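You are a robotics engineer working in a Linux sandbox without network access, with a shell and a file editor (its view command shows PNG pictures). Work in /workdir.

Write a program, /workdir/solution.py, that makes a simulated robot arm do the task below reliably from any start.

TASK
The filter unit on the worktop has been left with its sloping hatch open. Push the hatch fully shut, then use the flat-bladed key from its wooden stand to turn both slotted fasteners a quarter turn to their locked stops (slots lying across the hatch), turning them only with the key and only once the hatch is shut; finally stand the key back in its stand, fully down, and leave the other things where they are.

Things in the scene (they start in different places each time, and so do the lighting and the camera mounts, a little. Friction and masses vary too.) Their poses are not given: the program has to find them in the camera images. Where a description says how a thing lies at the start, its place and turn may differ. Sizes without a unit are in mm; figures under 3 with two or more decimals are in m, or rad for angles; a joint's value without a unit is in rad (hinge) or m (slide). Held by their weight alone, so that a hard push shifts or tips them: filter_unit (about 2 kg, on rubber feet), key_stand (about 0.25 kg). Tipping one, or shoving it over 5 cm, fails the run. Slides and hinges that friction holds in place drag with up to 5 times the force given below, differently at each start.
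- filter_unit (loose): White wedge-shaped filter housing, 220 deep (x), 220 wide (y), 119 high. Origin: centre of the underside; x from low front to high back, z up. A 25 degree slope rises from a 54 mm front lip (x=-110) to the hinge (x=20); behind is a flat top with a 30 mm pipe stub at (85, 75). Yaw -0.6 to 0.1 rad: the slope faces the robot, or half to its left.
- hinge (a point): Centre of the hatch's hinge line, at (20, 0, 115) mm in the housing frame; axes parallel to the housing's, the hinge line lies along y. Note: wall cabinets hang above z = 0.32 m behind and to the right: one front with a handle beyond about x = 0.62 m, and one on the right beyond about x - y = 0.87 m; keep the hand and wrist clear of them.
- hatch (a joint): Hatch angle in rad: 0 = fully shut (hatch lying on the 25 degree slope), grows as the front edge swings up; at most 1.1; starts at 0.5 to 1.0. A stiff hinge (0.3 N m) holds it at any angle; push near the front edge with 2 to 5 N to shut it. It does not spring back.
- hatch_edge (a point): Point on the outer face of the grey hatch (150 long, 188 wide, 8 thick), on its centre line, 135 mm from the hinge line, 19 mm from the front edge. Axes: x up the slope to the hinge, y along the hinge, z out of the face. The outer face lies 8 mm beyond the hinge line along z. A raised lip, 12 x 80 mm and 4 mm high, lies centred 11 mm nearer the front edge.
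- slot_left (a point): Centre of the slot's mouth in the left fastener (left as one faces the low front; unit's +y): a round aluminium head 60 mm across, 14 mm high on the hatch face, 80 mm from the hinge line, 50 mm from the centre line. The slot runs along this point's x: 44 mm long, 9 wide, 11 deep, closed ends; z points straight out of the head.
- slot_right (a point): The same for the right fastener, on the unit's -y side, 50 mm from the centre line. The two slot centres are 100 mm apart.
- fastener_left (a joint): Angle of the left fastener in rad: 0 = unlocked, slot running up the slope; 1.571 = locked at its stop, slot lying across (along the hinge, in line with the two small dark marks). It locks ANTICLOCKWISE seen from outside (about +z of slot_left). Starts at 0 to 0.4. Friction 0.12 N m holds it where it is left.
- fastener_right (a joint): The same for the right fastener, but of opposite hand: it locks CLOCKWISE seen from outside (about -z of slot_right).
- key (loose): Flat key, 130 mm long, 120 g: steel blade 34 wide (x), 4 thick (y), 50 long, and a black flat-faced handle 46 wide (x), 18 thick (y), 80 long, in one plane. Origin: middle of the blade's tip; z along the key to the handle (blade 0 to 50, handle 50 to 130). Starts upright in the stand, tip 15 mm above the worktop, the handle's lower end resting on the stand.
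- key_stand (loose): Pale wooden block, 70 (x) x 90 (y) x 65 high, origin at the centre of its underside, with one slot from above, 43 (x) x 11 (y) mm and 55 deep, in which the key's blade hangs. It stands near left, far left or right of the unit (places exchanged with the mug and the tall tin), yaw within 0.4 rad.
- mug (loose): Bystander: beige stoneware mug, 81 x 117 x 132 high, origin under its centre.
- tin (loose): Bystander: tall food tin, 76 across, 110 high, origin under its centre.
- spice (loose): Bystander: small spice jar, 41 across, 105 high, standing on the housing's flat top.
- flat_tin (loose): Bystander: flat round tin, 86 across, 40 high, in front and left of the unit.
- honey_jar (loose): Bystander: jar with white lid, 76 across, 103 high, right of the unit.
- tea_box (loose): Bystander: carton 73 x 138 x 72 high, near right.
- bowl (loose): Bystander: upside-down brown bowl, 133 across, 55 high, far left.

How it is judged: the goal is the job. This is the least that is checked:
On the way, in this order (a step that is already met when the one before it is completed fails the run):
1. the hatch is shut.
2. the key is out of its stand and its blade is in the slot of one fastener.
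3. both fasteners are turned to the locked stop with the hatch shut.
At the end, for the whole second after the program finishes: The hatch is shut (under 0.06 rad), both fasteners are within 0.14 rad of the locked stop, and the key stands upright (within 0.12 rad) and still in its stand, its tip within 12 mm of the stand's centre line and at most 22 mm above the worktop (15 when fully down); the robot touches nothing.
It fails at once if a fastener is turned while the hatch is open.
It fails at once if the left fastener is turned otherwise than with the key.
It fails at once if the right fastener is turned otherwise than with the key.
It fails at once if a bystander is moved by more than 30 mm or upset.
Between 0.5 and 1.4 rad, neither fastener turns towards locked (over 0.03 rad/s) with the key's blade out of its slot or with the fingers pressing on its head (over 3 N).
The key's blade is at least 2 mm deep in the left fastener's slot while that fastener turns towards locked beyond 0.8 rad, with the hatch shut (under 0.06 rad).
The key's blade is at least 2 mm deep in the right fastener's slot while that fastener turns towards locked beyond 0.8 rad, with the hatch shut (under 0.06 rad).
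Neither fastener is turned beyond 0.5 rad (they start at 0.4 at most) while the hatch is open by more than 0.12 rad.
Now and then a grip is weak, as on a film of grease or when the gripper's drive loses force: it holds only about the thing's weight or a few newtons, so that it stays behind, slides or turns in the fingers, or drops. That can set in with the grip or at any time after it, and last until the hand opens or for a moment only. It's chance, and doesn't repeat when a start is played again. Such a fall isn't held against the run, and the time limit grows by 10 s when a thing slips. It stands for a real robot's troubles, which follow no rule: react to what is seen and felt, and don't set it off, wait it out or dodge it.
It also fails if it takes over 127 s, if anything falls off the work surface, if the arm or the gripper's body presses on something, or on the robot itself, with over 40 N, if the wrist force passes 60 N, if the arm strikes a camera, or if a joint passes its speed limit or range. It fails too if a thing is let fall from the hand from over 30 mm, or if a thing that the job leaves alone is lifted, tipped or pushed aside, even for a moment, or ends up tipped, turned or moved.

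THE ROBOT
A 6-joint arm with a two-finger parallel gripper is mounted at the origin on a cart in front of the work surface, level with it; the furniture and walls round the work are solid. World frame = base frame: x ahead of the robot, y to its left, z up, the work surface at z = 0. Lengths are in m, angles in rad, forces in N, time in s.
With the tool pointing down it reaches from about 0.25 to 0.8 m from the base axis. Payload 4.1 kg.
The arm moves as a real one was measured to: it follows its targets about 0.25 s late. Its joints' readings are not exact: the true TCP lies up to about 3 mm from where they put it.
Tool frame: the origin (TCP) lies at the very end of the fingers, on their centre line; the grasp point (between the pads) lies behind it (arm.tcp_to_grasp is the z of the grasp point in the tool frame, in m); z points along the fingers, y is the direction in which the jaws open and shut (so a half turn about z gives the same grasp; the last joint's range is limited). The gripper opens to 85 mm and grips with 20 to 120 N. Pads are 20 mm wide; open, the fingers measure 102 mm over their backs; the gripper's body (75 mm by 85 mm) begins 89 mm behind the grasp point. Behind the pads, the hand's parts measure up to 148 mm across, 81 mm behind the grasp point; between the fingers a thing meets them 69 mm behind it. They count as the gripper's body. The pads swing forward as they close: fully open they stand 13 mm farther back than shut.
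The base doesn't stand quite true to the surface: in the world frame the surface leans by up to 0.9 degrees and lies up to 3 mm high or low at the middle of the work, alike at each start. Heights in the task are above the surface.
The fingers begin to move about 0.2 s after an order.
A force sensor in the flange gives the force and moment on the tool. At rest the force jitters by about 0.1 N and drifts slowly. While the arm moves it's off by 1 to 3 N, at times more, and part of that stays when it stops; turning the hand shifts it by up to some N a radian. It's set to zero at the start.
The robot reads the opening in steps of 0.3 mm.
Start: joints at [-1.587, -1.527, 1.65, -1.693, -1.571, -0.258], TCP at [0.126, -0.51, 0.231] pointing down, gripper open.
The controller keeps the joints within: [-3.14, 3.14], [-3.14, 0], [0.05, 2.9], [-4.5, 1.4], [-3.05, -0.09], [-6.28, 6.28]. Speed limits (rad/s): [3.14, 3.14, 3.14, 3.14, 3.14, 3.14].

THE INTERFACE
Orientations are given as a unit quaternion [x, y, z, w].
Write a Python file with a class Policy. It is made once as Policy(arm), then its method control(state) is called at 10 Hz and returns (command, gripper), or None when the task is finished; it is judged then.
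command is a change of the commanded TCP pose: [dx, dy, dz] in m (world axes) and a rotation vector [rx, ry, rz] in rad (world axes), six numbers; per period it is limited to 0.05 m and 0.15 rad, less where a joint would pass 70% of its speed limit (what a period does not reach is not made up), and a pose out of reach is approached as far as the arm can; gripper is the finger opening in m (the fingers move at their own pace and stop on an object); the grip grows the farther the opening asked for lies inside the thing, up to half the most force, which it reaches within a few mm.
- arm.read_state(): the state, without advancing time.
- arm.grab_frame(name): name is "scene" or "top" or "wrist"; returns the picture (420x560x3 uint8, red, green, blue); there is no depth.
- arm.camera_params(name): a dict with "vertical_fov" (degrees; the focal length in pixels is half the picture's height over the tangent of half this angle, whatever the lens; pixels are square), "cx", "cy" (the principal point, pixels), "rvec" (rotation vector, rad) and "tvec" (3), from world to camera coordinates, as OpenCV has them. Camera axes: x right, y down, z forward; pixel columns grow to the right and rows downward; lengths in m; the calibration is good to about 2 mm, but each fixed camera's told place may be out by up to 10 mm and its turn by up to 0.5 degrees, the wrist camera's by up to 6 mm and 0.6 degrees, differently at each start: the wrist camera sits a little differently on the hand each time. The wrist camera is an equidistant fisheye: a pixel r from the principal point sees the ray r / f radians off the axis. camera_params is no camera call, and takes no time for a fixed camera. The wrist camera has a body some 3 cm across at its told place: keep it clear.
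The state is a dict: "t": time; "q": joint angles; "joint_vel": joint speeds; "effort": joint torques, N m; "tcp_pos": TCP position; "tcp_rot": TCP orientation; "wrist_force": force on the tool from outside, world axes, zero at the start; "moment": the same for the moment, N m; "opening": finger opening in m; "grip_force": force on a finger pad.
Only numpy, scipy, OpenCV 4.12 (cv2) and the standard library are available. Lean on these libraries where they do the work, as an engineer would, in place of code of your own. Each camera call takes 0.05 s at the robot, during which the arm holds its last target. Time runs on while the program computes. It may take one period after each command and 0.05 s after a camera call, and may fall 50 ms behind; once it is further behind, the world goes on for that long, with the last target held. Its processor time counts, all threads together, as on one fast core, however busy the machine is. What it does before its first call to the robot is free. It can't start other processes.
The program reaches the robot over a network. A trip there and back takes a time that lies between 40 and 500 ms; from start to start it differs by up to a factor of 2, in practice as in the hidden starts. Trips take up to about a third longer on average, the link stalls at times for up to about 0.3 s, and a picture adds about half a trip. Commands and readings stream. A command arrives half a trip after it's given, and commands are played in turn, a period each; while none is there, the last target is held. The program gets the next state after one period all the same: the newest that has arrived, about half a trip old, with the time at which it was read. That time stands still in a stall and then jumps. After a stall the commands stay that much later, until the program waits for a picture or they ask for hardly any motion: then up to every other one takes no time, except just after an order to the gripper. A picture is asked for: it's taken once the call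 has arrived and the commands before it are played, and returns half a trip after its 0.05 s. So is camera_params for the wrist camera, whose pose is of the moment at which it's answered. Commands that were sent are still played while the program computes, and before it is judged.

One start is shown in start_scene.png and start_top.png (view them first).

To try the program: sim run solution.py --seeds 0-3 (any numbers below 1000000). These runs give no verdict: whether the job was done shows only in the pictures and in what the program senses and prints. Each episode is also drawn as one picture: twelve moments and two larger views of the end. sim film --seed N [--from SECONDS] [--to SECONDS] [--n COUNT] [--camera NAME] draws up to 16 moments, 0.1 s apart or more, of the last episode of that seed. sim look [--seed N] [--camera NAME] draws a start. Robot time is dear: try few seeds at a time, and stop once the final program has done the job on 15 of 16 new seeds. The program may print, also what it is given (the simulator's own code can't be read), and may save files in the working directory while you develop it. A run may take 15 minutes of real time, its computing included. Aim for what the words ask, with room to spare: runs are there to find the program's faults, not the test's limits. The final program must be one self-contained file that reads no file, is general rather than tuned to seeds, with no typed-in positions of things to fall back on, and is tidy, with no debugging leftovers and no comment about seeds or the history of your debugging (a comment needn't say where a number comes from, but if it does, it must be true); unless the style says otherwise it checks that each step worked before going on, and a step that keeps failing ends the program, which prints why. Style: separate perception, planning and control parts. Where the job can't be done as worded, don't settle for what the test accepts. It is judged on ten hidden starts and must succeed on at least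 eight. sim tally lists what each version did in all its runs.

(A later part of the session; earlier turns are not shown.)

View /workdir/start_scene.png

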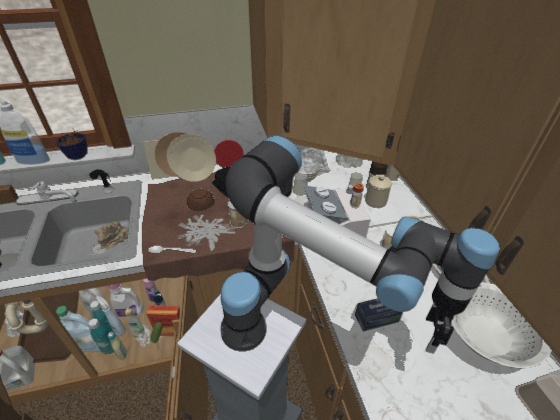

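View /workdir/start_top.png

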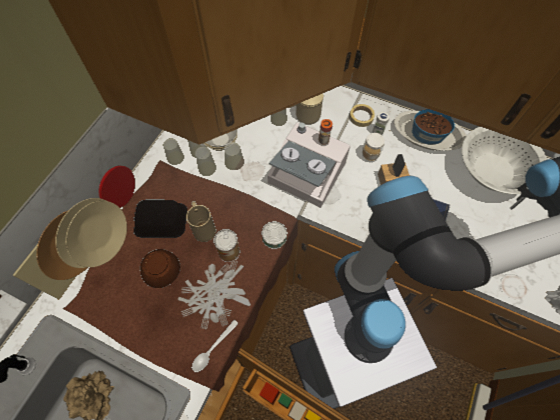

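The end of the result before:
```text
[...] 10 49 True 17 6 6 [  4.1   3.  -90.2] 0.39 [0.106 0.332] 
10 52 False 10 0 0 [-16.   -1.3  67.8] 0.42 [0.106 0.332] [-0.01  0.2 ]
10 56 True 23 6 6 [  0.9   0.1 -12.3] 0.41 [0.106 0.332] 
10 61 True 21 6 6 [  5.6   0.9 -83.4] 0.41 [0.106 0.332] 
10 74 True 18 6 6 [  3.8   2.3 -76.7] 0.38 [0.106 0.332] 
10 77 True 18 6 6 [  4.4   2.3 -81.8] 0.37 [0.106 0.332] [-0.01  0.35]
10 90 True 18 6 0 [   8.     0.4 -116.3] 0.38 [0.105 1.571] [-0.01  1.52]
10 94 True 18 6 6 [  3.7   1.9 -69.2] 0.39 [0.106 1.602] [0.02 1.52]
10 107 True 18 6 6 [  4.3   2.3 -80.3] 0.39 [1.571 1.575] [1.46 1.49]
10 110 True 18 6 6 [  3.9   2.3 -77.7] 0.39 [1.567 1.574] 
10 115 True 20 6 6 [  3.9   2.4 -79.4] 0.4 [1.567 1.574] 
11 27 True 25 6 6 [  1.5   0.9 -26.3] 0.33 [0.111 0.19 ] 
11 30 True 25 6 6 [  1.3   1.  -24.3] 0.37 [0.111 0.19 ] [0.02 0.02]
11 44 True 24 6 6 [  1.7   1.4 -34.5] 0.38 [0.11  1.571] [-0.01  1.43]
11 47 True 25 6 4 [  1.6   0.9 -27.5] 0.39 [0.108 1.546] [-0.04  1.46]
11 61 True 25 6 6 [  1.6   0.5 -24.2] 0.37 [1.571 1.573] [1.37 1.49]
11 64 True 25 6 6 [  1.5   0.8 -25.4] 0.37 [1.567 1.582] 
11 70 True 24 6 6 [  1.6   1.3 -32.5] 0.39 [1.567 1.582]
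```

```bash
cd /workdir; cat > dev/t6.py <<'E'
__name__='x';exec(open('dev/t5.py').read())
np.set_printoptions(precision=1)
for s,i in ((1,5),(5,5),(9,5),(10,4),(10,13),(11,5),(11,7)):
    P,L,C=load(s);sc,v=scene_at(P[5 if i==4 else i],C['wrist'])
    m=EdgeMatch(v,sc.held,4);e=m.errors();on=abs(m.edges[:,4])>.5
    print(s,e[on][[0,-1]],e[~on&(m.edges[:,1]>0)],e[~on&(m.edges[:,1]<0)])
E
python3 dev/t6.py
```

```text
1 [0.8 0.3] [-2.2 -2.6 -2.8 -2.9 -3.3 -2.9 -2.5 -2.5 -1.9 -1.8  0.1  0.4] [ 0.2 -0.1 -0.4 -0.1 -0.1 -0.2  0.  -0.1 -0.  -0.  -0.  -0.7 -1.2]
5 [0.5 0. ] [ 0.1  0.   0.3  0.1  0.3  0.3  0.2  0.3 -0.1 -0.5 -0.9 -1.3] [ 0.4 -0.   0.1  0.2  0.1  0.1  0.2  0.   0.3 -0.  -0.3 -0.6 -1.1]
9 [0.6 0.3] [ 0.3 -0.1  0.   0.1  0.   0.1 -0.  -0.1 -0.2 -0.6 -1.  -1.4] [ 0.1 -0.3 -0.1  0.3 -0.   0.2 -0.   0.1 -0.1 -0.3 -0.6 -0.9 -1.5]
10 [0.4 0.4] [ 0.1  0.   0.3  0.3  0.2 -0.3 -1.1 -1.5 -1.6 -2.  -2.3 -2.8] [ 0.4  0.  -0.1  0.1 -0.   0.3  0.1 -0.  -0.4 -1.1 -2.  -3.1 -3.3]
10 [-0.1 -0.3] [ 0.4  0.3  0.3  0.3  0.8  0.5  0.6 -0.3 -0.7 -0.9 -1.3 -1.5] [-0.4 -0.  -0.3  0.  -0.1  0.3  0.1  0.5  0.5  0.4  0.8 -0.4 -1.6]
11 [0.3 0.2] [ 0.1  0.1  0.3  0.2  0.1  0.3  0.2 -0.1 -0.4 -0.7 -0.7 -1.1] [ 0.2 -0.1 -0.  -0.   0.   0.2  0.1 -0.1  0.3  0.  -0.2 -0.5 -1.1]
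11 [0.3 0.2] [ 0.1  0.2  0.3  0.2  0.4  0.4 -0.4 -0.8 -0.6 -0.9 -1.  -1.4] [ 0.1 -0.1 -0.  -0.3 -0.   0.1  0.1 -0.1  0.   0.  -0.2 -0.5 -1.1]
```

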